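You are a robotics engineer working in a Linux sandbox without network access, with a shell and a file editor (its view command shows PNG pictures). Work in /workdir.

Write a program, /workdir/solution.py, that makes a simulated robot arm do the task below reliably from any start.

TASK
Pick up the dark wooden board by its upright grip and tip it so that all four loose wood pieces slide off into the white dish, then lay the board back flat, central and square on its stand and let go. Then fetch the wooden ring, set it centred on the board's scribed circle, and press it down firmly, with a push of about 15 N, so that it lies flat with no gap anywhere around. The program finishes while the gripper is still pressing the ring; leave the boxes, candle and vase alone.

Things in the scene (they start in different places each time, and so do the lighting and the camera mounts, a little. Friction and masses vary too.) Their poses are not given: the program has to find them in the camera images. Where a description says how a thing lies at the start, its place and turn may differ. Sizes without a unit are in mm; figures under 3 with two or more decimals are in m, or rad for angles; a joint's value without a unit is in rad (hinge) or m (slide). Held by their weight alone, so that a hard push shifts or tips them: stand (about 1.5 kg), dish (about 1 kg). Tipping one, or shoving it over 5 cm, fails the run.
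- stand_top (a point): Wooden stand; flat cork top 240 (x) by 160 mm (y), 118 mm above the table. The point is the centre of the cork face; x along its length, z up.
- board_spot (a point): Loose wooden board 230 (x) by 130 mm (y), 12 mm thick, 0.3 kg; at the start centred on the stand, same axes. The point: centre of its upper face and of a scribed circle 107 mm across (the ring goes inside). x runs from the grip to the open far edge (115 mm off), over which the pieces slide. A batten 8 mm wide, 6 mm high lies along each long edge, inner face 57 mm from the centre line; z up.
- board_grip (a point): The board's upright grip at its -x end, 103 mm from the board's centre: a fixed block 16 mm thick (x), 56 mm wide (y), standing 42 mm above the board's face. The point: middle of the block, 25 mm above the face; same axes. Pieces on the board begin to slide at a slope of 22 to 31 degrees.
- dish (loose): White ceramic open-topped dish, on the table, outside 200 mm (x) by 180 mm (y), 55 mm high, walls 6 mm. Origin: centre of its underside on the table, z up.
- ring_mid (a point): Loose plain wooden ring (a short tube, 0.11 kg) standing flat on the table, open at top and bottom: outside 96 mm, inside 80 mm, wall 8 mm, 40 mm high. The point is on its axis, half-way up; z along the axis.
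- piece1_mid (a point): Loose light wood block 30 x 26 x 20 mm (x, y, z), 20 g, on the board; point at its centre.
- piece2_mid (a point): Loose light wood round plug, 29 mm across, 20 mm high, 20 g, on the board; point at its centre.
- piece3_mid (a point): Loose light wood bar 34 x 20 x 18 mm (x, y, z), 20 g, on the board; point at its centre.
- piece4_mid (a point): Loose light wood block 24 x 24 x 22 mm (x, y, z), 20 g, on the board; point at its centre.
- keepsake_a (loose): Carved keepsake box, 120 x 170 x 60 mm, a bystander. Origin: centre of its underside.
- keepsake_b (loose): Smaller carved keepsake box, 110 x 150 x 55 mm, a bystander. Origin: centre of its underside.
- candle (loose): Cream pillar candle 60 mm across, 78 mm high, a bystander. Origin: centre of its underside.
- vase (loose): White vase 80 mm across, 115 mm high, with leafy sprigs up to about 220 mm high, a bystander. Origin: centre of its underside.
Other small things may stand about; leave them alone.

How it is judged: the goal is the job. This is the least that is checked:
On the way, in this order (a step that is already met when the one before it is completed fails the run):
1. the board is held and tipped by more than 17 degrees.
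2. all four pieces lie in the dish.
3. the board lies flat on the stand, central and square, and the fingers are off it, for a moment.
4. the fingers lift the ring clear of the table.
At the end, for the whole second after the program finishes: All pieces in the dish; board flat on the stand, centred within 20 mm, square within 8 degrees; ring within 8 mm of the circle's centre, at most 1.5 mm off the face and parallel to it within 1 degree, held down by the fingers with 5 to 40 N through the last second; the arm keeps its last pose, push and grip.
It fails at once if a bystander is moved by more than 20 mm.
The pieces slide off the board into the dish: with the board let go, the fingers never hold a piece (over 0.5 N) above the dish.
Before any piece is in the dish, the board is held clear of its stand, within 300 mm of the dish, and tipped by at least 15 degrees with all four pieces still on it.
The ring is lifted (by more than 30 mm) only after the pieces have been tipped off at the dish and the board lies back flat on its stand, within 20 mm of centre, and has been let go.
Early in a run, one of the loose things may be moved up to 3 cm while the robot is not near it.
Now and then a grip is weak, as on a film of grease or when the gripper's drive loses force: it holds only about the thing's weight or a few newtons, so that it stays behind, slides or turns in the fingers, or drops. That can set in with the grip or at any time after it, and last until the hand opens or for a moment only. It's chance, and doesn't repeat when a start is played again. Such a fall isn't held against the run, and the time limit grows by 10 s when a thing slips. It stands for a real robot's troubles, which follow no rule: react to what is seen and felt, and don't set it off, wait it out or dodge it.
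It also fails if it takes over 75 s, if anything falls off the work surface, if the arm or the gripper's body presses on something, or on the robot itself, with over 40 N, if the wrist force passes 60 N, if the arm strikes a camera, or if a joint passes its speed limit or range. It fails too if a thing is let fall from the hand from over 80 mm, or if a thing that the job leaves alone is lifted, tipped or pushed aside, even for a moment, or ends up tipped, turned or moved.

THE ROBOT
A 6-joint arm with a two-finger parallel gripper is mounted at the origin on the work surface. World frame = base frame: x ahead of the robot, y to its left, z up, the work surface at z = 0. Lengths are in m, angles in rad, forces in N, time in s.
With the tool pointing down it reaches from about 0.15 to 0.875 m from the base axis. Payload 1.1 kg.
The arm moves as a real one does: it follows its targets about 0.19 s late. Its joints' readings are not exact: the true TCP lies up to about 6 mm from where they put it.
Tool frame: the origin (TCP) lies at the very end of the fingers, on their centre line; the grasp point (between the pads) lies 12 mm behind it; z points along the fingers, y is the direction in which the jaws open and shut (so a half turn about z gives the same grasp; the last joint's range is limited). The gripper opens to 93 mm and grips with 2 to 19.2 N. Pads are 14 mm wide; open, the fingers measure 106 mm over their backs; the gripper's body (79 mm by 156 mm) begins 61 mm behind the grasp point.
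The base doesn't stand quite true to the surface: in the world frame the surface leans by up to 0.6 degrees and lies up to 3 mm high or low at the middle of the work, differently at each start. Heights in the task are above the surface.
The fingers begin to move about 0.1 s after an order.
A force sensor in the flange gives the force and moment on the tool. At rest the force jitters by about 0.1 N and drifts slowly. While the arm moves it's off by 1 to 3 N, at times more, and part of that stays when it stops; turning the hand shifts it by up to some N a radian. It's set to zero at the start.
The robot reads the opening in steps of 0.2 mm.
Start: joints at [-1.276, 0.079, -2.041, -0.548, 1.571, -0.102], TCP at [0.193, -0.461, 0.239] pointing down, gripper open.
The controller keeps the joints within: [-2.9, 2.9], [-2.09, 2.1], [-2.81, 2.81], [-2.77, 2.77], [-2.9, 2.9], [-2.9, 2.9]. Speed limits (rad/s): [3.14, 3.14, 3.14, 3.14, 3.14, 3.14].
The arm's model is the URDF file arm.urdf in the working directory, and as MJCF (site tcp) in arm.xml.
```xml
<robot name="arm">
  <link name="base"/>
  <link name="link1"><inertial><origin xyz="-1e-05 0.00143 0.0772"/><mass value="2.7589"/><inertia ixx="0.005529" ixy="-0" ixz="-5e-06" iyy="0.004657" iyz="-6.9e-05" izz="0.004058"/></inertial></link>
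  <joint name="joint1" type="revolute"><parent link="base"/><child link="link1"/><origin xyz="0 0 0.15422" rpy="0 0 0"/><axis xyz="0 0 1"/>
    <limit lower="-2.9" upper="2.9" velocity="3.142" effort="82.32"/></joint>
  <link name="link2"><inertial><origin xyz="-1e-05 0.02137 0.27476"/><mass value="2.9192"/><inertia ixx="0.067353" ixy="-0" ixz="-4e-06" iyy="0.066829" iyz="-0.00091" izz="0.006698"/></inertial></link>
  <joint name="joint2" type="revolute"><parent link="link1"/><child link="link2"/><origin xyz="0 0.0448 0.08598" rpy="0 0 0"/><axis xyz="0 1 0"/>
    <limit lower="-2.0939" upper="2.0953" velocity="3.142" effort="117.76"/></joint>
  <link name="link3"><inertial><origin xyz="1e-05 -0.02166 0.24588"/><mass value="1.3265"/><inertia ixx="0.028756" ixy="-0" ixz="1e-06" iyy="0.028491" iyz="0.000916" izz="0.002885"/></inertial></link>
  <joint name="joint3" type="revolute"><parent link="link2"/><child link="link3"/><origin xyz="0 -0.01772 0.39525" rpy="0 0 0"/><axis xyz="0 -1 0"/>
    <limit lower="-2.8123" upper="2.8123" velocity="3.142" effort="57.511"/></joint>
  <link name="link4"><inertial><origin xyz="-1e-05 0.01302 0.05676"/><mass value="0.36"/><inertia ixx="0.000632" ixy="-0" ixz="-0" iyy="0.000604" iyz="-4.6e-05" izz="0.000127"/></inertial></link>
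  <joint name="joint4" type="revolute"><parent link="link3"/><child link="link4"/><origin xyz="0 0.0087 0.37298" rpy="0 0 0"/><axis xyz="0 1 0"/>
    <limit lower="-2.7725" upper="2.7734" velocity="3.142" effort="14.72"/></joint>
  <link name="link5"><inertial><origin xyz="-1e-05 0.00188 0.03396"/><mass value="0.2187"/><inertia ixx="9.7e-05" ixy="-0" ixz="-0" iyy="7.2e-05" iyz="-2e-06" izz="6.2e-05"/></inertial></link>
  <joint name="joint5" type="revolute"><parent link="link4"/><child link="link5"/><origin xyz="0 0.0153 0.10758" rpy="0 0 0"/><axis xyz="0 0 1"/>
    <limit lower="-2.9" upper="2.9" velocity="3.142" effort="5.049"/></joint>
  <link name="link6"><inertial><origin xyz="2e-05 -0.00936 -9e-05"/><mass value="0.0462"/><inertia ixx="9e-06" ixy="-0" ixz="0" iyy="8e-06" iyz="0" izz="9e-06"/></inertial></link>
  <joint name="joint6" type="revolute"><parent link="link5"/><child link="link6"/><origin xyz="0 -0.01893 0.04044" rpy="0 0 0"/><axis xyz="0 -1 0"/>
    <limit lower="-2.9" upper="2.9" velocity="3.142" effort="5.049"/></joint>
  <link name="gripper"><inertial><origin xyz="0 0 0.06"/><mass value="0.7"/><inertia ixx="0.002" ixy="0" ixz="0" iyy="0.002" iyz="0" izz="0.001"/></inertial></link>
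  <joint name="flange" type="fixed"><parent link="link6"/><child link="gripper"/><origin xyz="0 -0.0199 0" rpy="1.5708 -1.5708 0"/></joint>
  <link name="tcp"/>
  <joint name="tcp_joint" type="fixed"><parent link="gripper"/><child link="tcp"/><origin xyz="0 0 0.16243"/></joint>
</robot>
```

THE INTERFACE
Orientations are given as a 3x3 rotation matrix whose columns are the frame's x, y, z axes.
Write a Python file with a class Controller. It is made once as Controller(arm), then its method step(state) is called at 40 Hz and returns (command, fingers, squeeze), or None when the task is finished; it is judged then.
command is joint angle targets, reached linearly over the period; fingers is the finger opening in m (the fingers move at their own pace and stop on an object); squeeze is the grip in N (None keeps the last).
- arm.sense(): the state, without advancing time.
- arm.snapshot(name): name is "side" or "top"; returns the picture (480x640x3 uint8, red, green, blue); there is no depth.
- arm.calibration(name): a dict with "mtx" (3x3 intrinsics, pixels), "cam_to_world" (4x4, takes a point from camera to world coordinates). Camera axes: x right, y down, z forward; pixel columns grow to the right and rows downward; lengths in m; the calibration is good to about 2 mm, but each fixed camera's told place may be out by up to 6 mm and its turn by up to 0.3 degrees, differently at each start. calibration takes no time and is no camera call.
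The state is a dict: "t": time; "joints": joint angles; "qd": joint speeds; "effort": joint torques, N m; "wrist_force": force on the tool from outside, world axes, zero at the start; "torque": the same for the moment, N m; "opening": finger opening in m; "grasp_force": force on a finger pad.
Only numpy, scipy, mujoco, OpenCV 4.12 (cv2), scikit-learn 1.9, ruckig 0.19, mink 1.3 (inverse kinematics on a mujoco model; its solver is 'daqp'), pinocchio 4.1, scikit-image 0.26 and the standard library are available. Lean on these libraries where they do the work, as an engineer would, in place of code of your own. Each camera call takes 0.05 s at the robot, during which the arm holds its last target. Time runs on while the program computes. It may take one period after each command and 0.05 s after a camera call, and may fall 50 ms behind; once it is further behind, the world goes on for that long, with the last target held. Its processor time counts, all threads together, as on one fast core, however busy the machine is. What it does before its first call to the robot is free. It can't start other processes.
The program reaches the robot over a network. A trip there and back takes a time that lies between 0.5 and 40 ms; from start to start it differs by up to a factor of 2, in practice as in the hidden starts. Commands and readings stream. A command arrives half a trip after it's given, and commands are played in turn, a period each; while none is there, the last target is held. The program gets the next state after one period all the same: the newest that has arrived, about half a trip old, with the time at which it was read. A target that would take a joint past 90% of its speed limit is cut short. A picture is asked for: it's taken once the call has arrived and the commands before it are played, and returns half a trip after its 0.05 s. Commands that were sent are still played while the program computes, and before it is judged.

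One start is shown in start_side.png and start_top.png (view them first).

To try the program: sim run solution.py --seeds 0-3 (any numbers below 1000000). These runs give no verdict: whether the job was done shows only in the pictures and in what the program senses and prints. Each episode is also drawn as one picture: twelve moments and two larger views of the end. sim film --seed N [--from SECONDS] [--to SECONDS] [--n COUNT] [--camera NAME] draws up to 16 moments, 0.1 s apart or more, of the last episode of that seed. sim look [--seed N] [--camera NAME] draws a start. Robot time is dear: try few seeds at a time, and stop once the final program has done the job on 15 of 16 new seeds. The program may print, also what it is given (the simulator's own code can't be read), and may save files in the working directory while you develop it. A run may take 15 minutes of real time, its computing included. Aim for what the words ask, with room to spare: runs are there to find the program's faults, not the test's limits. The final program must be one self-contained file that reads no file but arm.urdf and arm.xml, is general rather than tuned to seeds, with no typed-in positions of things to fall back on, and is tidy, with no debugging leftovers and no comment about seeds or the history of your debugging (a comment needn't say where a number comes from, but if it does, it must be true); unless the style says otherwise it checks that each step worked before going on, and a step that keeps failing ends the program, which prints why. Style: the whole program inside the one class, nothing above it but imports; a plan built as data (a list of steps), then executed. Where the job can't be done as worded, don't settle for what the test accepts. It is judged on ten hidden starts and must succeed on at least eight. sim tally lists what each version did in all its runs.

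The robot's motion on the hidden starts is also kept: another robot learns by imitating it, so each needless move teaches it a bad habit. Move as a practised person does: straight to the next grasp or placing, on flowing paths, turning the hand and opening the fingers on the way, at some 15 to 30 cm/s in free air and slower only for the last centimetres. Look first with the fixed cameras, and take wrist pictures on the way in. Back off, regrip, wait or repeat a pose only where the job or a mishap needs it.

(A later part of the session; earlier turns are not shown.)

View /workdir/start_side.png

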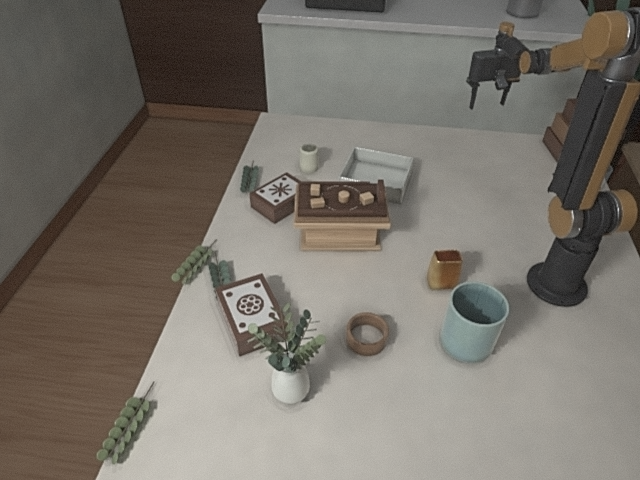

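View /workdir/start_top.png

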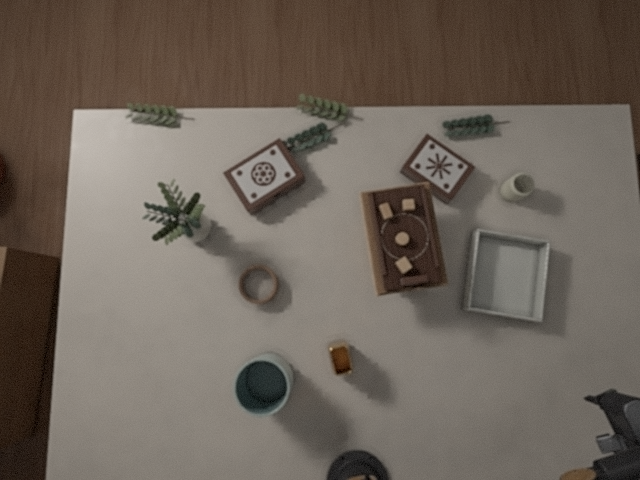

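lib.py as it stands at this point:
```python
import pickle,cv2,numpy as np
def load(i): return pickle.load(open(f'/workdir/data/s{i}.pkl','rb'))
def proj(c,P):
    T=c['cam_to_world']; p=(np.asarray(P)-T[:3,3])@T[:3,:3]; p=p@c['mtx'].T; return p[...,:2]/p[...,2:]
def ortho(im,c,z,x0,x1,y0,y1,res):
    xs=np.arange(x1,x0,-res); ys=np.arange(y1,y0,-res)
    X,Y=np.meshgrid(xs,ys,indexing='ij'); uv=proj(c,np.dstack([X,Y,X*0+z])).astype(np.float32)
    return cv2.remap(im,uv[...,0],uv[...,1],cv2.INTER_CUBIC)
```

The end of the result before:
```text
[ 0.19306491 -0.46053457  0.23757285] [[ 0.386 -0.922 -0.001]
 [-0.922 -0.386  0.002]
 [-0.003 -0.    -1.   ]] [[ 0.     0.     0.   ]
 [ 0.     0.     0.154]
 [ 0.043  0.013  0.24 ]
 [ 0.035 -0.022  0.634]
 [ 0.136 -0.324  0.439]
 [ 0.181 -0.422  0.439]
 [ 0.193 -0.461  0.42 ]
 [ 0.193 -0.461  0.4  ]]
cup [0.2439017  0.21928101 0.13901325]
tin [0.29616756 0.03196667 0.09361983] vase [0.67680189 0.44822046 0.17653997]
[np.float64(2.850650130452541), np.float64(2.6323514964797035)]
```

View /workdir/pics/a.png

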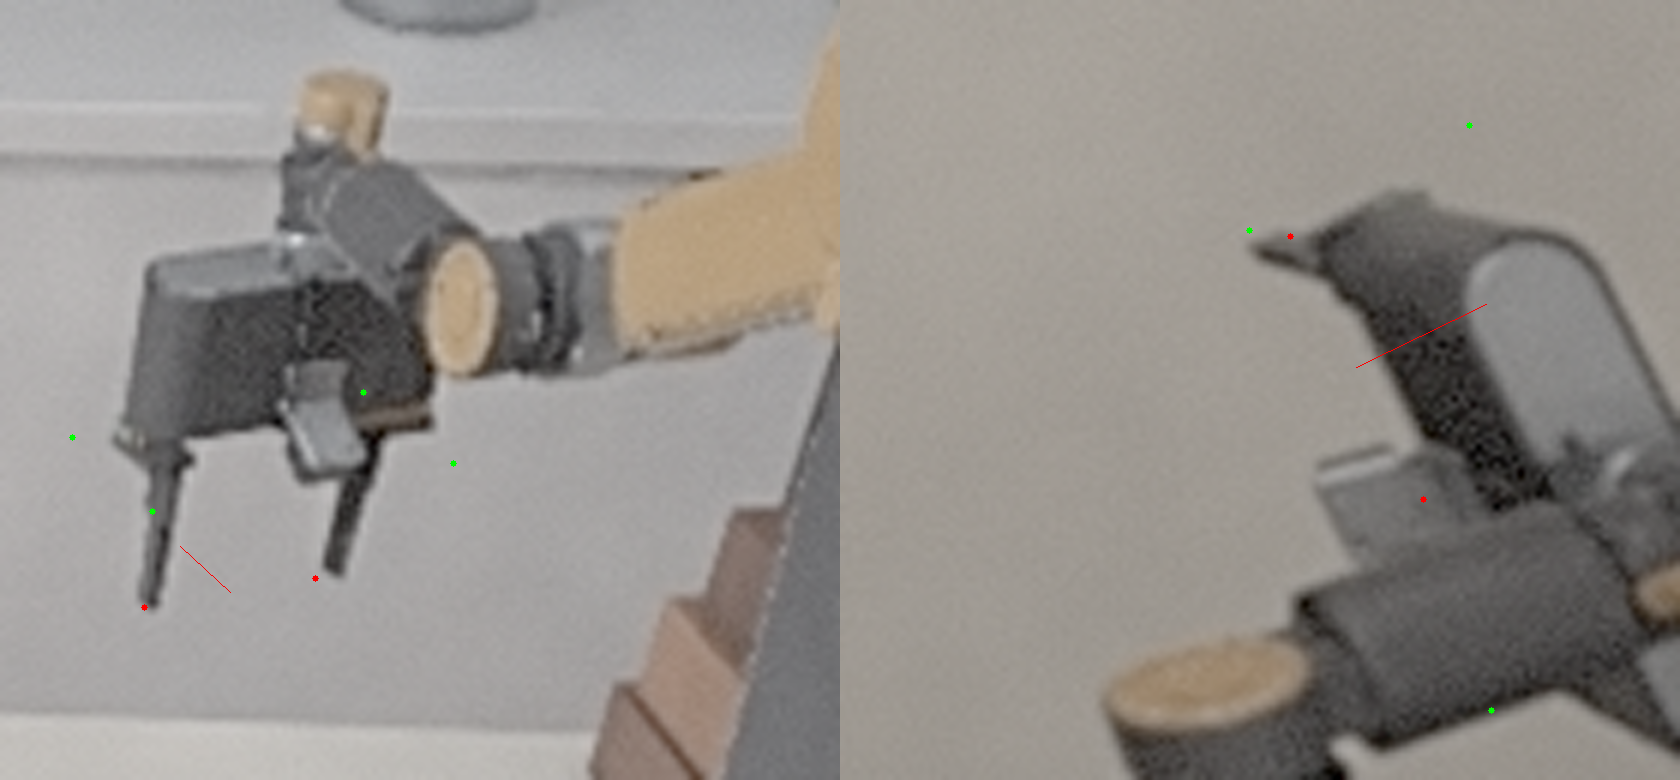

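```bash
cd /workdir; python - <<'E'
from lib import *
rows=[]
for i in (6,10,13):
    d=load(i); im=cv2.GaussianBlur(d['top'][0].astype(np.float32),(0,0),.7)+4
    o=ortho(im,d['ctop'],.05,.15,.85,-.6,.6,.002)
    L=np.log(o.mean(2)); W=np.log(o[...,0]/o[...,2])
    rows.append(np.hstack([(L-3.3)*140,W*280,(np.log(o[...,0]/o[...,1]))*300+100]))
cv2.imwrite('pics/a.png',np.vstack(rows).clip(0,255).astype(np.uint8))
for i in range(0,16,2):
    d=load(i); print(d['top'][0][380:400,450:500].mean((0,1)).round(),d['side'][0][420:440,500:550].mean((0,1)).round())
E
```

View /workdir/pics/a.png

```text
[126. 119. 111.] [191. 185. 177.]
[126. 119. 112.] [195. 188. 179.]
[124. 117. 108.] [171. 166. 160.]
[120. 113. 105.] [192. 186. 179.]
[124. 117. 109.] [208. 201. 193.]
[120. 113. 105.] [191. 187. 178.]
[122. 116. 108.] [165. 161. 154.]
[120. 113. 105.] [165. 160. 152.]
```

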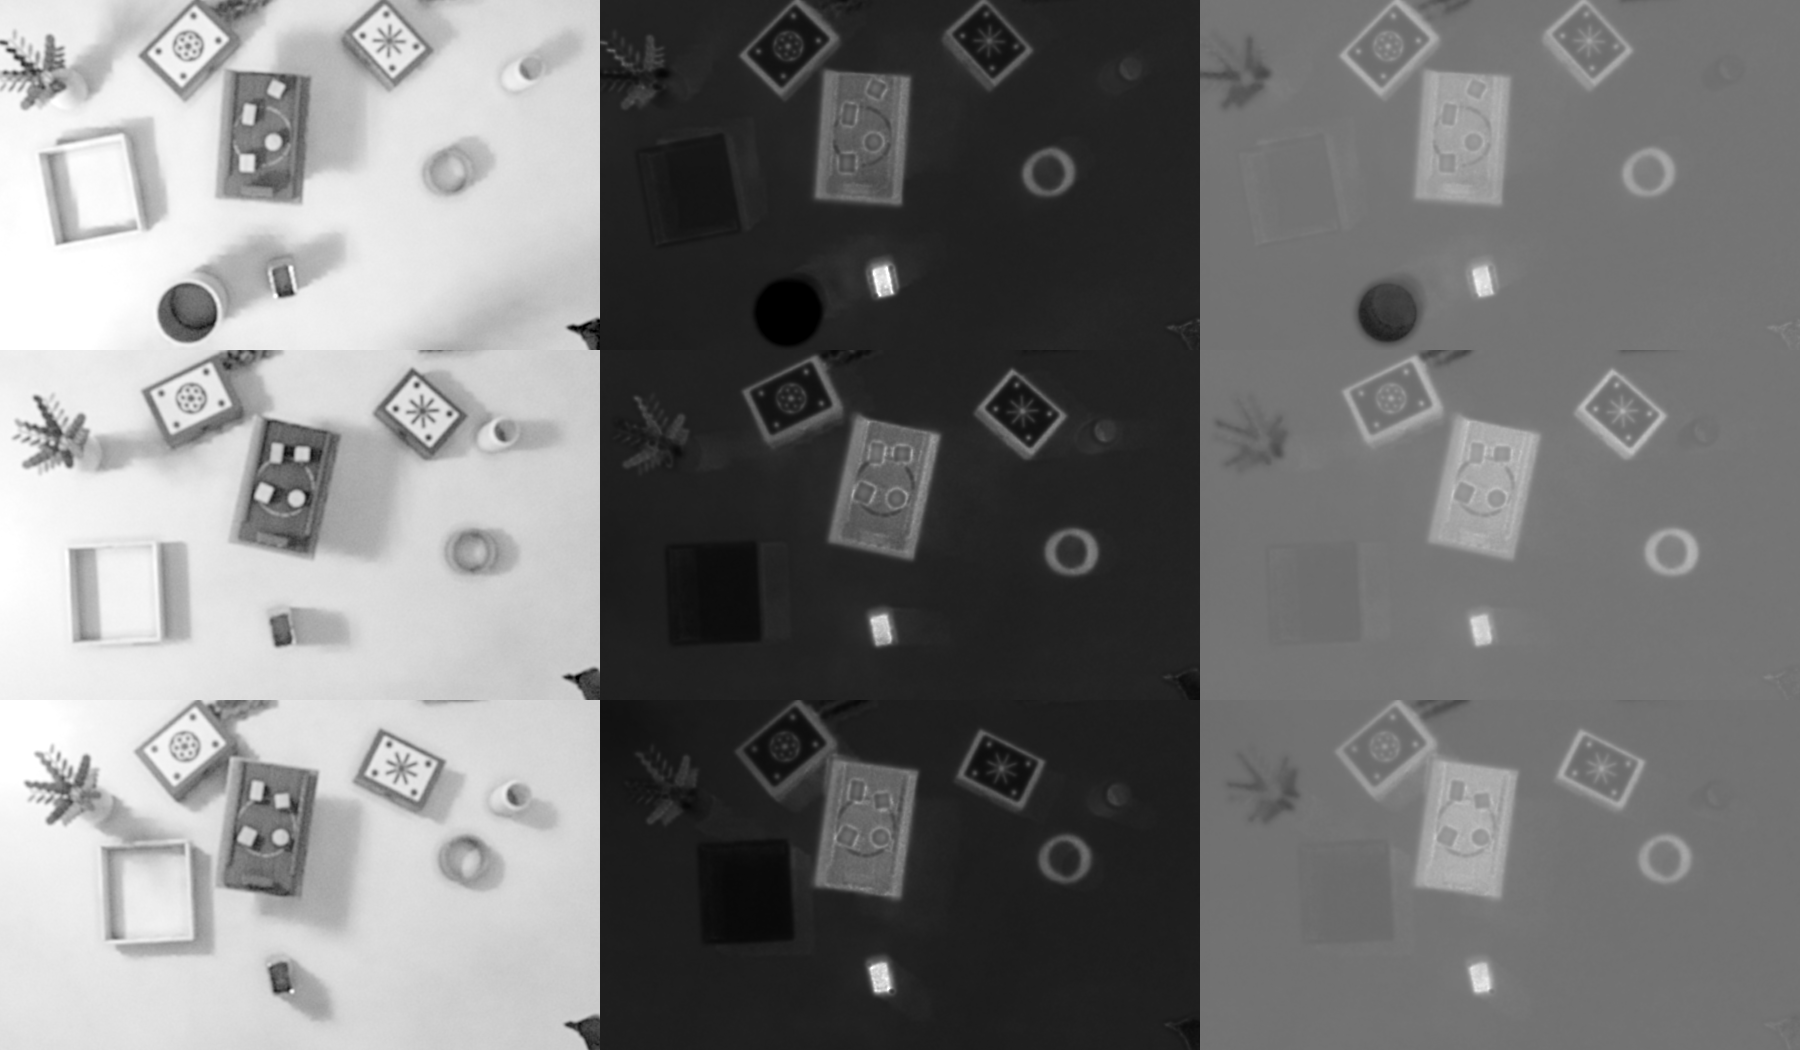

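```bash
cd /workdir; cat > vis.py <<'E'
import itertools
import cv2
import numpy as np
from scipy.spatial.transform import Rotation

class Controller:
    STAND = (0.120, 0.080, 0.118)
    BOARD = (0.115, 0.065, 0.012)
    FACE_Z = 0.130
    CIRCLE_R = 0.0535
    GRIP_X, GRIP_TOP = -0.103, 0.042
    DISH = (0.100, 0.090, 0.055)
    RING_IN, RING_OUT, RING_H = 0.040, 0.048, 0.040
    AREA = (0.10, 0.88, -0.62, 0.62)
    LIGHT, WARMTH = 0, 1

    # VISION
    def look(self, name):
        """A picture as two planes, log brightness and warmth (log red/blue), with its projection."""
        rgb = cv2.GaussianBlur(self.arm.snapshot(name).astype(np.float32), (0, 0), 0.6) + 4
        r, g, b = cv2.split(cv2.log(rgb))
        cal = self.arm.calibration(name)
        to_world = np.asarray(cal["cam_to_world"])
        return {"planes": np.vstack([(r + g + b) / 3, r - b]), "green": g - (r + b) / 2, "eye": to_world[:3, 3],
                "proj": np.asarray(cal["mtx"]) @ np.linalg.inv(to_world)[:3]}

    @staticmethod
    def frame(pose, pitch=0.0):
        """4x4 frame of a pose (x, y, z, yaw); a positive pitch lowers its +x end."""
        T = np.eye(4)
        T[:3, :3] = Rotation.from_euler("ZY", [pose[3], pitch]).as_matrix()
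        T[:3, 3] = pose[:3]
        return T

    def rectify(self, view, T, box, res):
        """Both planes resampled on the xy plane of frame T; rows run along x, columns along y."""
        H = view["proj"] @ T @ np.array([[0, res, box[0]], [res, 0, box[2]], [0, 0, 0], [0, 0, 1]])
        size = (round((box[3] - box[2]) / res) + 1, round((box[1] - box[0]) / res) + 1)
        return [cv2.warpPerspective(p, H, size, flags=cv2.INTER_LINEAR | cv2.WARP_INVERSE_MAP,
                                    borderMode=cv2.BORDER_REPLICATE) for p in np.split(view["planes"], 2)]

    def table_map(self, view, z, res):
        """The work area at height z: brightness and warmth relative to the bare table."""
        planes = self.rectify(view, self.frame([0, 0, z, 0]), self.AREA, res)
        return [p - np.median(p[::4, ::4]) for p in planes]

    def scan(self, image, res, radius, shape, yaws):
        """Best (x, y, yaw) of a template shape(x, y) in a table map."""
        n = round(radius / res)
        x, y = np.mgrid[-n:n + 1, -n:n + 1] * res
        found = []
        for yaw in yaws:
            c, s = np.cos(yaw), np.sin(yaw)
            template = shape(c * x + s * y, c * y - s * x).astype(np.float32)
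            _, top, _, (col, row) = cv2.minMaxLoc(cv2.filter2D(image, -1, template, borderType=cv2.BORDER_CONSTANT))
            found.append((top, self.AREA[0] + row * res, self.AREA[2] + col * res, yaw))
        return max(found)[1:]

    @staticmethod
    def marks(points, step, plane, contrast, line=False, weight=1.0):
        """Outline samples: an edge whose plane falls along `step`, or a thin line that stands out."""
        probes = (points, points + step, points - step) if line else (points - step, points + step, points + step)
        return np.hstack([*probes, np.tile([plane, contrast, weight], (len(points), 1))])

    @staticmethod
    def rectangle(half_x, half_y, z, spacing=0.008):
        """Points along a rectangle's sides and their outward normals."""
        points, normals = [], []
        for axis, sign in itertools.product((0, 1), (-1, 1)):
            half = (half_x, half_y)
            for t in np.linspace(-0.92, 0.92, round(2 * half[1 - axis] / spacing)):
                normals.append(sign * np.eye(3)[axis])
                points.append(normals[-1] * half[axis] + np.eye(3)[1 - axis] * t * half[1 - axis] + [0, 0, z])
        return np.array(points), np.array(normals)

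    @staticmethod
    def spokes(count):
        angle = np.linspace(0, 2 * np.pi, count, endpoint=False)
        return np.column_stack([np.cos(angle), np.sin(angle), np.zeros(count)])

    def eye_in(self, view, pose):
        T = self.frame(pose)
        return (view["eye"] - T[:3, 3]) @ T[:3, :3]

    def silhouette(self, view, pose, points, normals, depth):
        """Move upper-edge points down by `depth` where the camera sees the wall below them."""
        facing = np.sum((self.eye_in(view, pose) - points) * normals, axis=1) > 0
        return points - np.outer(facing, [0, 0, depth])

    def stand_marks(self, view, pose):
        points, normals = self.rectangle(*self.STAND[:2], 0)
        points = self.silhouette(view, pose, points, normals, 0.015)
        return self.marks(points, 0.003 * normals, self.WARMTH, 0.25)

    def board_marks(self, view, pose):
        ray = self.spokes(72)
        circle = self.marks(self.CIRCLE_R * ray, 0.004 * ray, self.LIGHT, 0.2, line=True, weight=2)
        points, normals = self.rectangle(*self.BOARD[:2], 0)
        batten = (normals[:, 1] != 0) & (points[:, 0] > -0.085)
        depth = self.BOARD[2] + 0.006 * batten
        points[:, 2] += 0.006 * batten
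        facing = np.sum((self.eye_in(view, pose) - points) * normals, axis=1) > 0
        points[:, 2] -= facing * depth
        return np.vstack([circle, self.marks(points, -0.0025 * normals, self.LIGHT, 0.3)])

    def dish_marks(self, view, pose):
        points, normals = self.rectangle(self.DISH[0] - 0.003, self.DISH[1] - 0.003, self.DISH[2])
        return np.vstack([self.marks(points, 0.006 * normals, self.LIGHT, 0.1, line=True)])

    def ring_marks(self, view, pose):
        """The ring's outline and hole against the table."""
        ray = self.spokes(48)
        up = [0, 0, self.RING_H]
        outer = self.silhouette(view, pose, self.RING_OUT * ray + up, ray, self.RING_H)
        inner = self.silhouette(view, pose, self.RING_IN * ray + up, -ray, self.RING_H)
        return np.vstack([self.marks(outer, 0.003 * ray, self.WARMTH, 0.25),
                          self.marks(inner, -0.003 * ray, self.WARMTH, 0.25)])

    def match(self, view, marks, poses):
        """How well the marks agree with the picture at each pose, from -1 to 1."""
        c, s = np.cos(poses[:, 3]), np.sin(poses[:, 3])
        T = np.tile(np.eye(4), (len(poses), 1, 1))
        T[:, 0, 0], T[:, 0, 1], T[:, 1, 0], T[:, 1, 1], T[:, :3, 3] = c, -s, s, c, poses[:, :3]
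        points = np.vstack([marks[:, :9].reshape(-1, 3).T, np.ones(3 * len(marks))])
        u, v, w = np.moveaxis((view["proj"] @ T).astype(np.float32) @ points.astype(np.float32), 1, 0)
        rows = len(view["planes"]) // 2
        v = np.clip(v / w, 0, rows - 1) + rows * np.repeat(marks[:, 9], 3).astype(np.float32)
        seen = cv2.remap(view["planes"], u / w, v, cv2.INTER_LINEAR).reshape(len(poses), -1, 3)
        rise = seen[..., 0] - np.maximum(seen[..., 1], seen[..., 2])
        return np.tanh(np.maximum(rise / marks[:, 10].astype(np.float32), -0.3)) @ marks[:, 11] / marks[:, 11].sum()

    def fit(self, view, model, pose, span, turn=0.0):
        """Search x, y within `span` and yaw within `turn`, coarse to fine; gives (pose, match)."""
        pose = np.array(pose, float)
        marks = model(view, pose)
        step = np.array([0.003, 0.003, 1, 0.04])
        counts = np.ceil(np.array([span, span, 0, turn]) / step).astype(int)
        for level in range(6):
            grid = np.stack(np.meshgrid(*[np.arange(-n, n + 1) for n in counts]), -1).reshape(-1, 4)
            poses = pose + grid * step
            scores = self.match(view, marks if level else marks[::2], poses)
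            pose = poses[scores.argmax()]
            counts, step = np.minimum(counts, 1 if level else 2), step * 0.55
        return pose, scores.max()

    def find_stand(self, view):
        _, warmth = self.table_map(view, self.STAND[2], 0.008)
        def shape(x, y):
            out = np.maximum(abs(x) - self.STAND[0], abs(y) - self.STAND[1])
            return (out < 0) * 1.0 - ((out >= 0) & (out < 0.016))
        x, y, yaw = self.scan((warmth > 0.15) * np.float32(2) - 1, 0.008, 0.165, shape, np.arange(-1.5, 1.6, 0.1))
        return self.fit(view, self.stand_marks, [x, y, self.STAND[2], yaw], 0.012, 0.08)

    def find_dish(self, view):
        light, warmth = self.table_map(view, self.DISH[2], 0.004)
        ridge = np.tanh(cv2.morphologyEx(light, cv2.MORPH_TOPHAT, np.ones((5, 5))) / 0.12)
        cool = np.clip(-warmth / 0.05, -1, 1) * (light > -0.6)
        row, col = np.unravel_index(cv2.blur(cool, (43, 43)).argmax(), cool.shape)
        def shape(x, y):
            out = np.maximum(abs(x) - self.DISH[0], abs(y) - self.DISH[1]) + 0.003
            return np.exp(-(out / 0.005) ** 2) - 0.15 * (out < -0.01)
        x, y, yaw = self.scan(ridge * (warmth < 0.06) * (light > -0.5), 0.004, 0.14, shape, np.arange(-1.57, 1.57, 0.087))
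        self.dbg=(self.AREA[0]+row*.004-x,self.AREA[2]+col*.004-y)
        return self.fit(view, self.dish_marks, [x, y, 0, yaw], 0.006, 0.08)

    def find_ring(self, view):
        _, warmth = self.table_map(view, self.RING_H / 2, 0.003)
        def shape(x, y):
            r = np.hypot(x, y)
            return 2.0 * (abs(r - 0.044) < 0.005) - (r < 0.03) - 0.6 * (abs(r - 0.063) < 0.005)
        x, y, _ = self.scan(np.clip(warmth / 0.3, 0, 1), 0.003, 0.07, shape, [0])
        return self.fit(view, self.ring_marks, [x, y, 0, 0], 0.006)
E
cat > tv.py <<'E'
from lib import *
import time,sys
from vis import Controller
cv2.setNumThreads(1)
class A:
    def __init__(s,d): s.d=d;s.k=0
    def snapshot(s,n): return s.d[n][s.k]
    def calibration(s,n): return s.d['c'+n]
np.set_printoptions(precision=1,suppress=True,linewidth=200)
def draw(c,im,cal,marks,pose):
    T=c.frame(pose); P=marks[:,:9].reshape(-1,3,3); P=np.where((P[:,1]==P[:,2]).all(1)[:,None],(P[:,0]+P[:,1])/2,P[:,0])
    for u in proj(cal,P@T[:3,:3].T+T[:3,3]): cv2.circle(im,tuple(((u+.5)*3).astype(int).tolist()),1,(0,255,0),-1)
ims=[]
for i in range(16):
    d=load(i); c=Controller(); c.arm=A(d); t=[time.process_time()]
    top,side=c.look('top'),c.look('side');t.append(time.process_time())
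    st,s1=c.find_stand(top);t.append(time.process_time())
    b,s2=c.fit(top,c.board_marks,st+[0,0,.012,0],.009,.04);t.append(time.process_time())
    bs,s3=c.fit(side,c.board_marks,b,.018,.04);t.append(time.process_time())
    di,s4=c.find_dish(top);t.append(time.process_time())
    ds,s6=c.fit(side,c.dish_marks,di,.018,.04)
    t.append(time.process_time())
    r,s5=c.find_ring(top);t.append(time.process_time())
    rs,s7=c.fit(side,c.ring_marks,r,.018)
    print(i,'st',st*1e3,'b-st',(b-st)*1e3,'side-top',(bs-b)*1e3,(ds-di)[:2]*1e3,(rs-r)[:2]*1e3,'dish',di*1e3,np.array(c.dbg)*1e3,'ring',r[:2]*1e3,' '.join('%.2f'%s for s in(s1,s2,s3,s4,s6,s5,s7)))
    if i in (1,6,15):
      row=[]
      for n,v,L in(('top',top,((c.stand_marks,st),(c.board_marks,b),(c.dish_marks,di),(c.ring_marks,r))),('side',side,((c.board_marks,bs),(c.dish_marks,ds),(c.ring_marks,rs)))):
        im=cv2.resize(d[n][0],None,fx=3,fy=3,interpolation=cv2.INTER_CUBIC)
        for m,p in L: draw(c,im,d['c'+n],m(v,p),p)
        row.append(im[450:1050,350:1550] if n=='top' else im[500:1100,700:1400])
      ims.append(np.hstack(row))
print(np.diff(t)*1e3)
cv2.imwrite('pics/a.png',np.vstack(ims)[...,::-1])
E
OMP_NUM_THREADS=1 python tv.py
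```

View /workdir/pics/a.png

```text
0 st [ 556.6   53.2  118.  -294.6] b-st [  0.2  -0.4  12.  -82.4] side-top [-7.2  1.8  0.  86.4] [-6.  7.] [-7.4 -2.4] dish [ 397.2 -272.     0.   238. ] [ 0. -4.] ring [370.8 277.5] 0.63 0.37 0.51 0.70 0.21 0.59 0.60
1 st [534.3  66.  118.  270.5] b-st [ 1.6  0.4 12.  -1. ] side-top [ 3.4 -7.5  0.  17.4] [  2.  -11.1] [  4.4 -10.8] dish [ 484.7 -168.2    0.  -112.7] [-12.  -4.] ring [583.9 364.9] 0.59 0.52 0.62 0.70 0.39 0.50 0.53
2 st [ 632.6  -43.4  118.  -241.6] b-st [  1.3  -0.9  12.  -48.4] side-top [ 1.9 10.2  0.  27.1] [ 6.2 16.9] [3.9 6.3] dish [ 468.5 -255.8    0.    92.1] [4. 0.] ring [385.2 247. ] 0.62 0.44 0.40 0.64 0.23 0.54 0.55
3 st [552.3 -49.  118.   51.5] b-st [  1.   -0.4  12.  -86.4] side-top [-1.2  3.3  0.  61.8] [-19.1   9.1] [-1.2  3.7] dish [ 733.2 -319.2    0.    11.4] [-320.  704.] ring [ 360.2 -375.5] 0.69 0.30 0.44 0.01 -0.03 0.47 0.23
4 st [ 582.    76.7  118.  -258. ] b-st [ 1.7  1.2 12.  86.4] side-top [  4.4   2.4   0.  -67.7] [8.8 4.1] [2.3 0.1] dish [ 439.9 -312.4    0.   224.5] [0. 0.] ring [432.8 266.7] 0.61 0.35 0.54 0.59 0.24 0.49 0.44
5 st [ 581.2  -37.4  118.  -130.9] b-st [  1.9  -1.2  12.  -44.4] side-top [ 2.1  3.8  0.  53.1] [ 0.3 -1.3] [4.2 5.7] dish [521.6 369.5   0.  192. ] [-4.  0.] ring [ 438.5 -293.7] 0.65 0.43 0.41 0.46 0.62 0.45 0.25
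6 st [568.5  73.3 118.  -69.1] b-st [ 0.4  0.8 12.  72.3] side-top [  2.2   0.3   0.  -86.4] [5.8 2.4] [0.  0.7] dish [465.6 424.3   0.  184.5] [12.  0.] ring [ 507.4 -304.8] 0.49 0.26 0.47 0.37 0.66 0.41 0.33
7 st [ 534.   -13.5  118.  -160. ] b-st [ 0.4 -0.2 12.  28.3] side-top [  4.    2.8   0.  -50.3] [2.6 2. ] [4.  4.7] dish [452.6 331.2   0.  215.4] [ 0. -4.] ring [ 562.3 -335.2] 0.64 0.39 0.42 0.47 0.74 0.46 0.22
8 st [564.6  84.5 118.  173.6] b-st [ 2.4  0.  12.  35.4] side-top [ -4.3  -4.8   0.  -37. ] [-4.  -5.5] [-3.4 -5.6] dish [ 508.8 -267.6    0.   -54. ] [-8. -4.] ring [388.6 232.6] 0.61 0.31 0.44 0.69 0.40 0.43 0.39
9 st [589.8  13.5 118.  163. ] b-st [  1.4   0.   12.  -46.7] side-top [-4.8 14.5  0.  63. ] [-0.1 14.7] [-6.2 10.1] dish [ 404.4 -346.7    0.    21.5] [-12.  -8.] ring [531.5 283.3] 0.65 0.38 0.41 0.60 0.25 0.41 0.42
10 st [ 567.7   32.5  118.  -212.9] b-st [ 1.1  0.3 12.  16.3] side-top [-1.   8.7  0.   1.6] [-3.7  3.9] [ 0.5 10.4] dish [365.8 375.5   0.   49.7] [-12.  -4.] ring [ 446.9 -351.5] 0.51 0.31 0.40 0.48 0.73 0.44 0.23
11 st [ 525.   -88.8  118.  -278.3] b-st [  1.1  -1.2  12.  -86.4] side-top [12.2  0.7  0.  82.8] [12.4  2.7] [13.4  0.4] dish [376.7 205.8   0.  157.1] [0. 0.] ring [ 427.3 -422.5] 0.66 0.30 0.33 0.50 0.61 0.63 0.25
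12 st [ 538.6  110.7  118.  -195.4] b-st [  1.5   1.4  12.  -75.7] side-top [ 2.6 -2.6  0.  86.4] [ 8.3 -9.1] [ 1.  -1.8] dish [ 495.8 -325.4    0.   177.9] [-4. -4.] ring [434.7 317.8] 0.60 0.42 0.53 0.59 0.39 0.55 0.59
13 st [ 585.    67.1  118.  -145.5] b-st [ 1.1  0.3 12.  32.1] side-top [-7.2 -2.8  0.   0.2] [-7.7 -5.4] [-8.  -2.7] dish [467.8 311.    0.   49.7] [-4.  0.] ring [ 535.4 -338. ] 0.52 0.19 0.45 0.50 0.80 0.39 0.27
14 st [ 503.9 -108.1  118.   221. ] b-st [ 0.6 -0.4 12.  37. ] side-top [  5.4  -5.3   0.  -41.2] [ 7.2 -3.8] [ 5.8 -5.4] dish [432.4 280.2   0.  189. ] [ 0. -4.] ring [ 513.1 -394.6] 0.67 0.33 0.39 0.60 0.76 0.46 0.20
15 st [ 579.3  -10.9  118.  -271.5] b-st [ 1.9 -0.3 12.  47.1] side-top [ -3.9   6.3   0.  -48.9] [10.   1.5] [-3.1  7.6] dish [735.9 335.9   0.  627. ] [-300.   36.] ring [ 429.8 -198.7] 0.51 0.23 0.44 0.03 0.03 0.38 0.26
[ 20.8 342.2   9.4  11.7 796.6   9.4  57.2]
```

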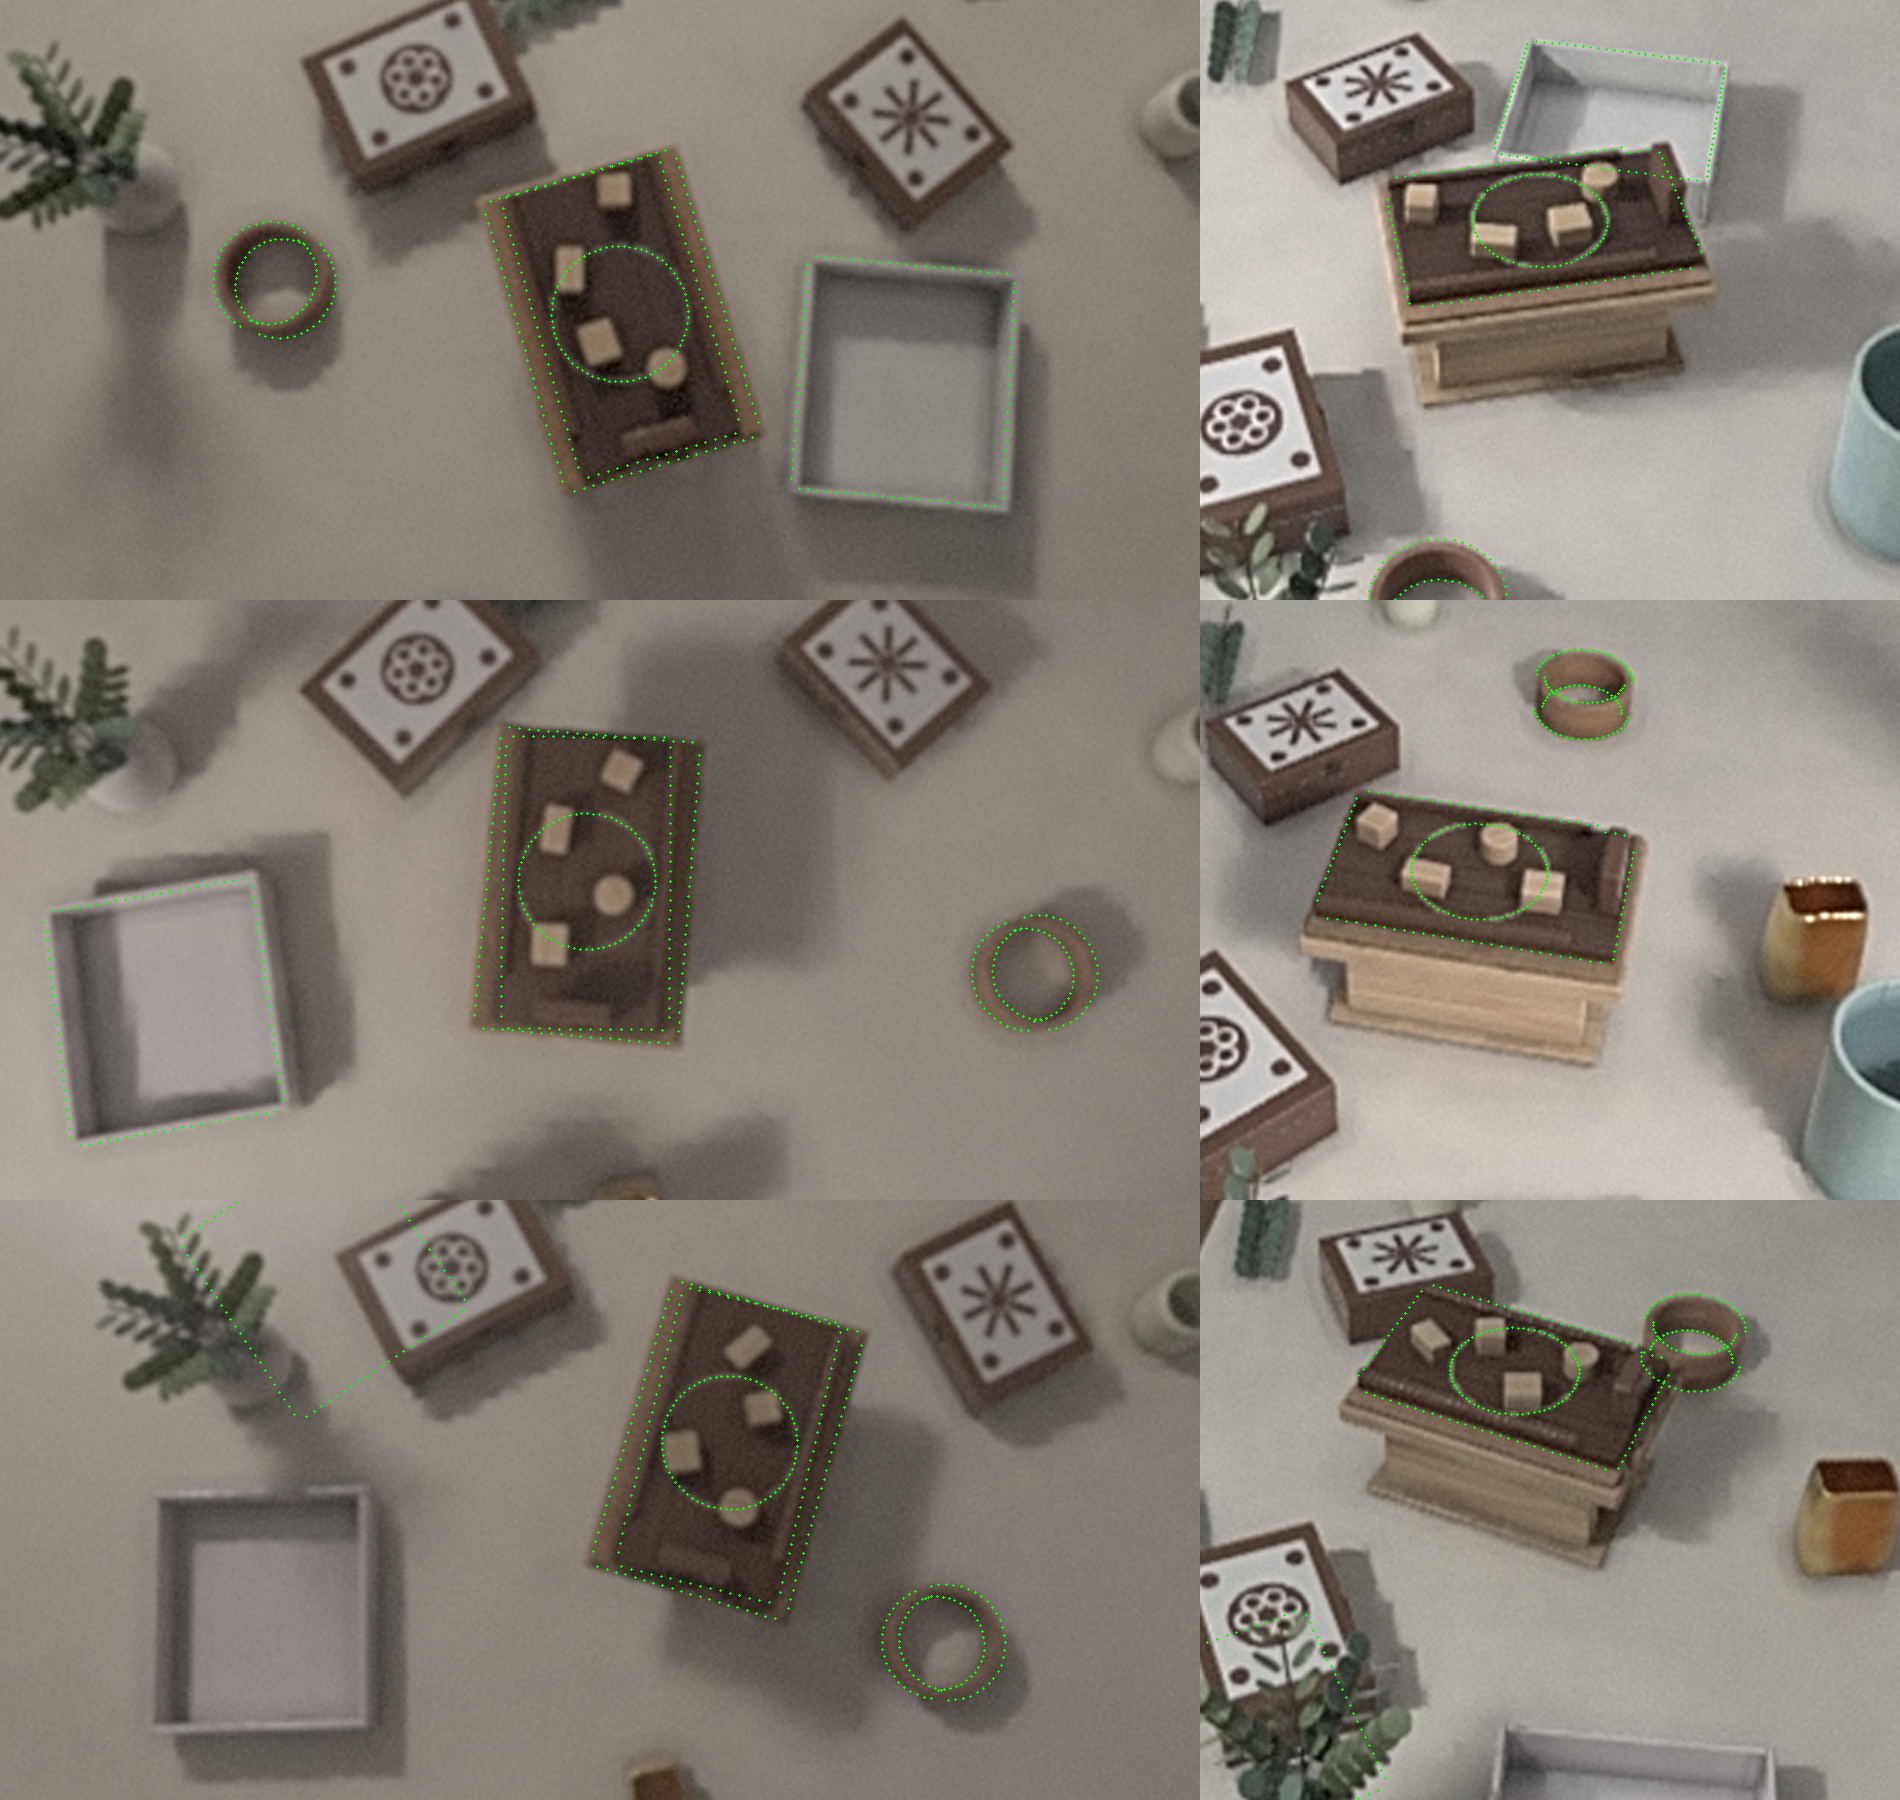

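```bash
cd /workdir; python - <<'E'
s=open('vis.py').read()
a=s.index('    def scan(');b=s.index('    @staticmethod\n    def marks')
s=s[:a]+'''    def peaks(self, image, res, count):
        """The (x, y) of the highest separate peaks of a table map."""
        for _ in range(count):
            row, col = np.unravel_index(image.argmax(), image.shape)
            yield self.AREA[0] + row * res, self.AREA[2] + col * res
            cv2.circle(image, (int(col), int(row)), round(0.06 / res), float(image.min()), -1)

'''+s[b:]
a=s.index('    def fit(')
s=s[:a]+'''    def fit(self, view, model, pose, span, turn=0.0):
        """Search x, y within `span` and yaw within `turn`, then climb to the best match: (pose, match)."""
        pose = np.array(pose, float)
        marks = model(view, pose)
        step = np.array([0.003, 0.003, 1, 0.05])
        counts = np.ceil(np.array([span, span, 0, turn]) / step).astype(int)
        poses = pose + self.lattice(counts) * step
        pose = poses[self.match(view, marks[::3 if len(poses) > 1500 else 1], poses).argmax()]
        around = self.lattice(np.minimum(counts, 1))
        step *= [0.5, 0.5, 0.5, 0.3]
        for _ in range(14):
            scores = self.match(view, marks, pose + around * step)
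            move = around[scores.argmax()]
            pose = pose + move * step
            if not move.any():
                step /= 2
                if step[0] < 0.0003:
                    break
        return pose, scores.max()

    @staticmethod
    def lattice(counts):
        return np.stack(np.meshgrid(*[np.arange(-n, n + 1) for n in counts]), -1).reshape(-1, len(counts))

    def find_stand(self, view):
        """The stand with its board is the largest solid patch of wood; x points away from the robot."""
        res = 0.004
        wood = (self.table_map(view, self.STAND[2], res)[1] > 0.15).astype(np.uint8)
        solid = cv2.morphologyEx(wood, cv2.MORPH_OPEN, cv2.getStructuringElement(cv2.MORPH_ELLIPSE, (29, 29)))
        outlines = cv2.findContours(solid, cv2.RETR_EXTERNAL, cv2.CHAIN_APPROX_SIMPLE)[0]
        if not outlines:
            return None, 0.0
        corners = cv2.boxPoints(cv2.minAreaRect(max(outlines, key=cv2.contourArea)))
        corners = corners[:, ::-1] * res + [self.AREA[0], self.AREA[2]]
        centre = corners.mean(axis=0)
        along = max(np.diff(corners[:3], axis=0), key=np.linalg.norm)
        along *= np.sign(along @ centre)
        return self.fit(view, self.stand_marks, [*centre, self.STAND[2], np.arctan2(along[1], along[0])], 0.012, 0.15)

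    def find_dish(self, view):
        """The dish is a bright patch, cooler than the table, inside a thin light rim."""
        light, warmth = self.table_map(view, self.DISH[2], 0.004)
        cool = cv2.blur(np.clip(-warmth / 0.05, -1, 1) * (light > -0.6), (43, 43))
        for xy in self.peaks(cool, 0.004, 4):
            pose, score = self.fit(view, self.dish_marks, [*xy, 0, 0], 0.021, np.pi / 2)
            if score > 0.25:
                break
        return pose, score

    def find_ring(self, view):
        res = 0.004
        warmth = self.table_map(view, self.RING_H / 2, res)[1]
        r = np.hypot(*np.mgrid[-17:18, -17:18]) * res
        shape = 2.0 * (abs(r - 0.044) < 0.005) - (r < 0.03) - 0.6 * (abs(r - 0.063) < 0.005)
        ringlike = cv2.filter2D(np.clip(warmth / 0.3, 0, 1), -1, shape)
        fits = [self.fit(view, self.ring_marks, [*xy, 0, 0], 0.006) for xy in self.peaks(ringlike, res, 2)]
        return max(fits, key=lambda found: found[1])
'''
open('vis.py','w').write(s)
t=open('tv.py').read().replace(',np.array(c.dbg)*1e3','').replace('0,0,.012,0],.009,.04','0,0,.012,0],.009,0')
open('tv.py','w').write(t)
E
OMP_NUM_THREADS=1 python tv.py
```

```text
0 st [ 556.6   53.3  118.  -294.3] b-st [ 0.4 -0.4 12.   0. ] side-top [-7.1  1.9  0.  22.5] [-6.   6.8] [-7.5 -2.3] dish [ 397.1 -271.9    0.   238.8] ring [370.9 277.5] 0.63 0.34 0.52 0.70 0.21 0.59 0.60
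Traceback (most recent call last):
  File "/workdir/tv.py", line 18, in <module>
    b,s2=c.fit(top,c.board_marks,st+[0,0,.012,0],.009,0);t.append(time.process_time())
                                 ~~^~~~~~~~~~~~~
TypeError: unsupported operand type(s) for +: 'NoneType' and 'list'
```

```bash
cd /workdir; sed -i 's/wood = (self.table_map(view, self.STAND\[2\], res)\[1\] > 0.15)/wood = (cv2.blur(self.table_map(view, self.STAND[2], res)[1], (4, 4)) > 0.13)/' vis.py; sed -i 's/(4, 4)) > 0.13/(5, 5)) > 0.13/' vis.py; OMP_NUM_THREADS=1 python tv.py
```

```text
0 st [ 556.6   52.9  118.  -291.8] b-st [ 0.4  0.  12.   0. ] side-top [-7.1  1.9  0.  22.5] [-6.   6.8] [-7.5 -2.3] dish [ 397.1 -271.9    0.   238.8] ring [370.9 277.5] 0.63 0.34 0.52 0.70 0.21 0.59 0.60
1 st [534.6  65.9 118.  270.8] b-st [ 1.1  0.4 12.   0. ] side-top [ 3.4 -7.5  0.  15. ] [  1.9 -10.9] [  4.1 -10.9] dish [ 484.7 -168.2    0.  -111.2] ring [584.  364.8] 0.59 0.52 0.62 0.70 0.39 0.50 0.53
2 st [ 632.4  -43.1  118.  -241.3] b-st [ 1.5 -1.1 12.   0. ] side-top [  1.9  10.1   0.  -22.5] [ 6.  17.3] [3.7 6. ] dish [ 468.6 -256.     0.    92.5] ring [385.1 247.2] 0.62 0.43 0.40 0.64 0.23 0.54 0.55
3 st [552.5 -48.8 118.   52.9] b-st [ 0.7 -0.8 12.   0. ] side-top [ -1.1   3.4   0.  -15. ] [-1.5  4.9] [-1.9  3.7] dish [423.9 392.1   0.  138.8] ring [ 360.4 -375.6] 0.69 0.26 0.45 0.29 0.66 0.47 0.22
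4 st [ 581.9   76.7  118.  -260. ] b-st [ 1.9  1.1 12.   0. ] side-top [ 4.1  2.3  0.  22.5] [8.6 4.1] [2.6 0. ] dish [ 440.  -312.4    0.   226.3] ring [432.8 266.9] 0.61 0.31 0.54 0.59 0.25 0.49 0.44
5 st [ 581.2  -37.4  118.  -128.1] b-st [ 1.9 -1.1 12.   0. ] side-top [2.2 3.8 0.  7.5] [ 0.  -1.1] [3.8 5.6] dish [521.6 369.5   0.  192.5] ring [ 438.5 -293.4] 0.65 0.42 0.41 0.46 0.62 0.45 0.25
6 st [568.5  73.6 118.  -69.3] b-st [ 0.4  0.4 12.   0. ] side-top [  2.2   0.8   0.  -22.5] [5.6 2.3] [0.  0.8] dish [465.5 424.4   0.  185. ] ring [ 507.6 -304.7] 0.49 0.24 0.48 0.37 0.66 0.41 0.33
7 st [ 533.8  -13.2  118.  -161.4] b-st [ 0.8 -0.4 12.   0. ] side-top [  3.7   2.6   0.  -18.8] [2.6 1.9] [4.1 4.5] dish [452.4 331.4   0.  215. ] ring [ 562.1 -335.2] 0.64 0.39 0.42 0.47 0.74 0.46 0.22
8 st [564.7  84.4 118.  172.6] b-st [ 2.3  0.  12.   0. ] side-top [-4.1 -4.5  0.   7.5] [-3.7 -5.6] [-3.4 -6. ] dish [ 508.6 -267.5    0.   -53.8] ring [388.8 232.7] 0.61 0.30 0.44 0.69 0.40 0.43 0.39
9 st [589.8  13.4 118.  165.1] b-st [ 1.5  0.4 12.   0. ] side-top [-4.9 13.9  0.  18.7] [ 0.  14.6] [-6.4 10.1] dish [ 404.4 -346.8    0.    20. ] ring [531.6 283.3] 0.65 0.37 0.41 0.60 0.25 0.41 0.42
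10 st [ 567.7   32.4  118.  -214.9] b-st [ 1.1  0.4 12.   0. ] side-top [-1.1  8.6  0.  15. ] [-3.8  4.1] [ 0.7 10.1] dish [365.9 375.4   0.   50. ] ring [ 446.9 -351.6] 0.51 0.31 0.40 0.48 0.73 0.44 0.22
11 st [ 525.   -88.6  118.  -278.6] b-st [ 1.1 -1.5 12.   0. ] side-top [12.4  0.8  0.  -3.8] [12.4  2.6] [13.5  0.4] dish [376.8 205.9   0.  157.5] ring [ 427.3 -422.5] 0.66 0.28 0.33 0.49 0.61 0.63 0.25
12 st [ 538.7  110.5  118.  -194.9] b-st [ 1.5  1.5 12.   0. ] side-top [ 2.6 -2.6  0.  11.3] [ 8.3 -8.6] [ 1.1 -1.9] dish [ 495.7 -325.4    0.   177.5] ring [434.5 317.9] 0.60 0.40 0.52 0.60 0.39 0.55 0.59
13 st [ 584.9   67.1  118.  -143.8] b-st [ 1.5  0.4 12.   0. ] side-top [-7.5 -3.   0.  33.7] [-7.5 -5.3] [-8.3 -2.3] dish [467.8 311.    0.   50. ] ring [ 535.6 -338.1] 0.52 0.18 0.45 0.50 0.80 0.39 0.27
14 st [ 504.  -107.9  118.   222.4] b-st [ 0.7 -0.4 12.   0. ] side-top [ 5.3 -5.6  0.  -7.5] [ 7.1 -3.7] [ 5.2 -5.3] dish [432.4 280.1   0.  188.8] ring [ 513.1 -394.9] 0.67 0.31 0.39 0.60 0.76 0.46 0.20
15 st [ 579.5  -10.9  118.  -270.8] b-st [ 1.9 -0.8 12.   0. ] side-top [-4.1  6.8  0.  -3.8] [-3.  -0.4] [-2.3  7.1] dish [449.5 378.    0.   38.8] ring [ 429.9 -198.5] 0.51 0.21 0.44 0.34 0.64 0.38 0.26
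[22.5 26.7  6.9 15.5 69.1 10.1 39. ]
```

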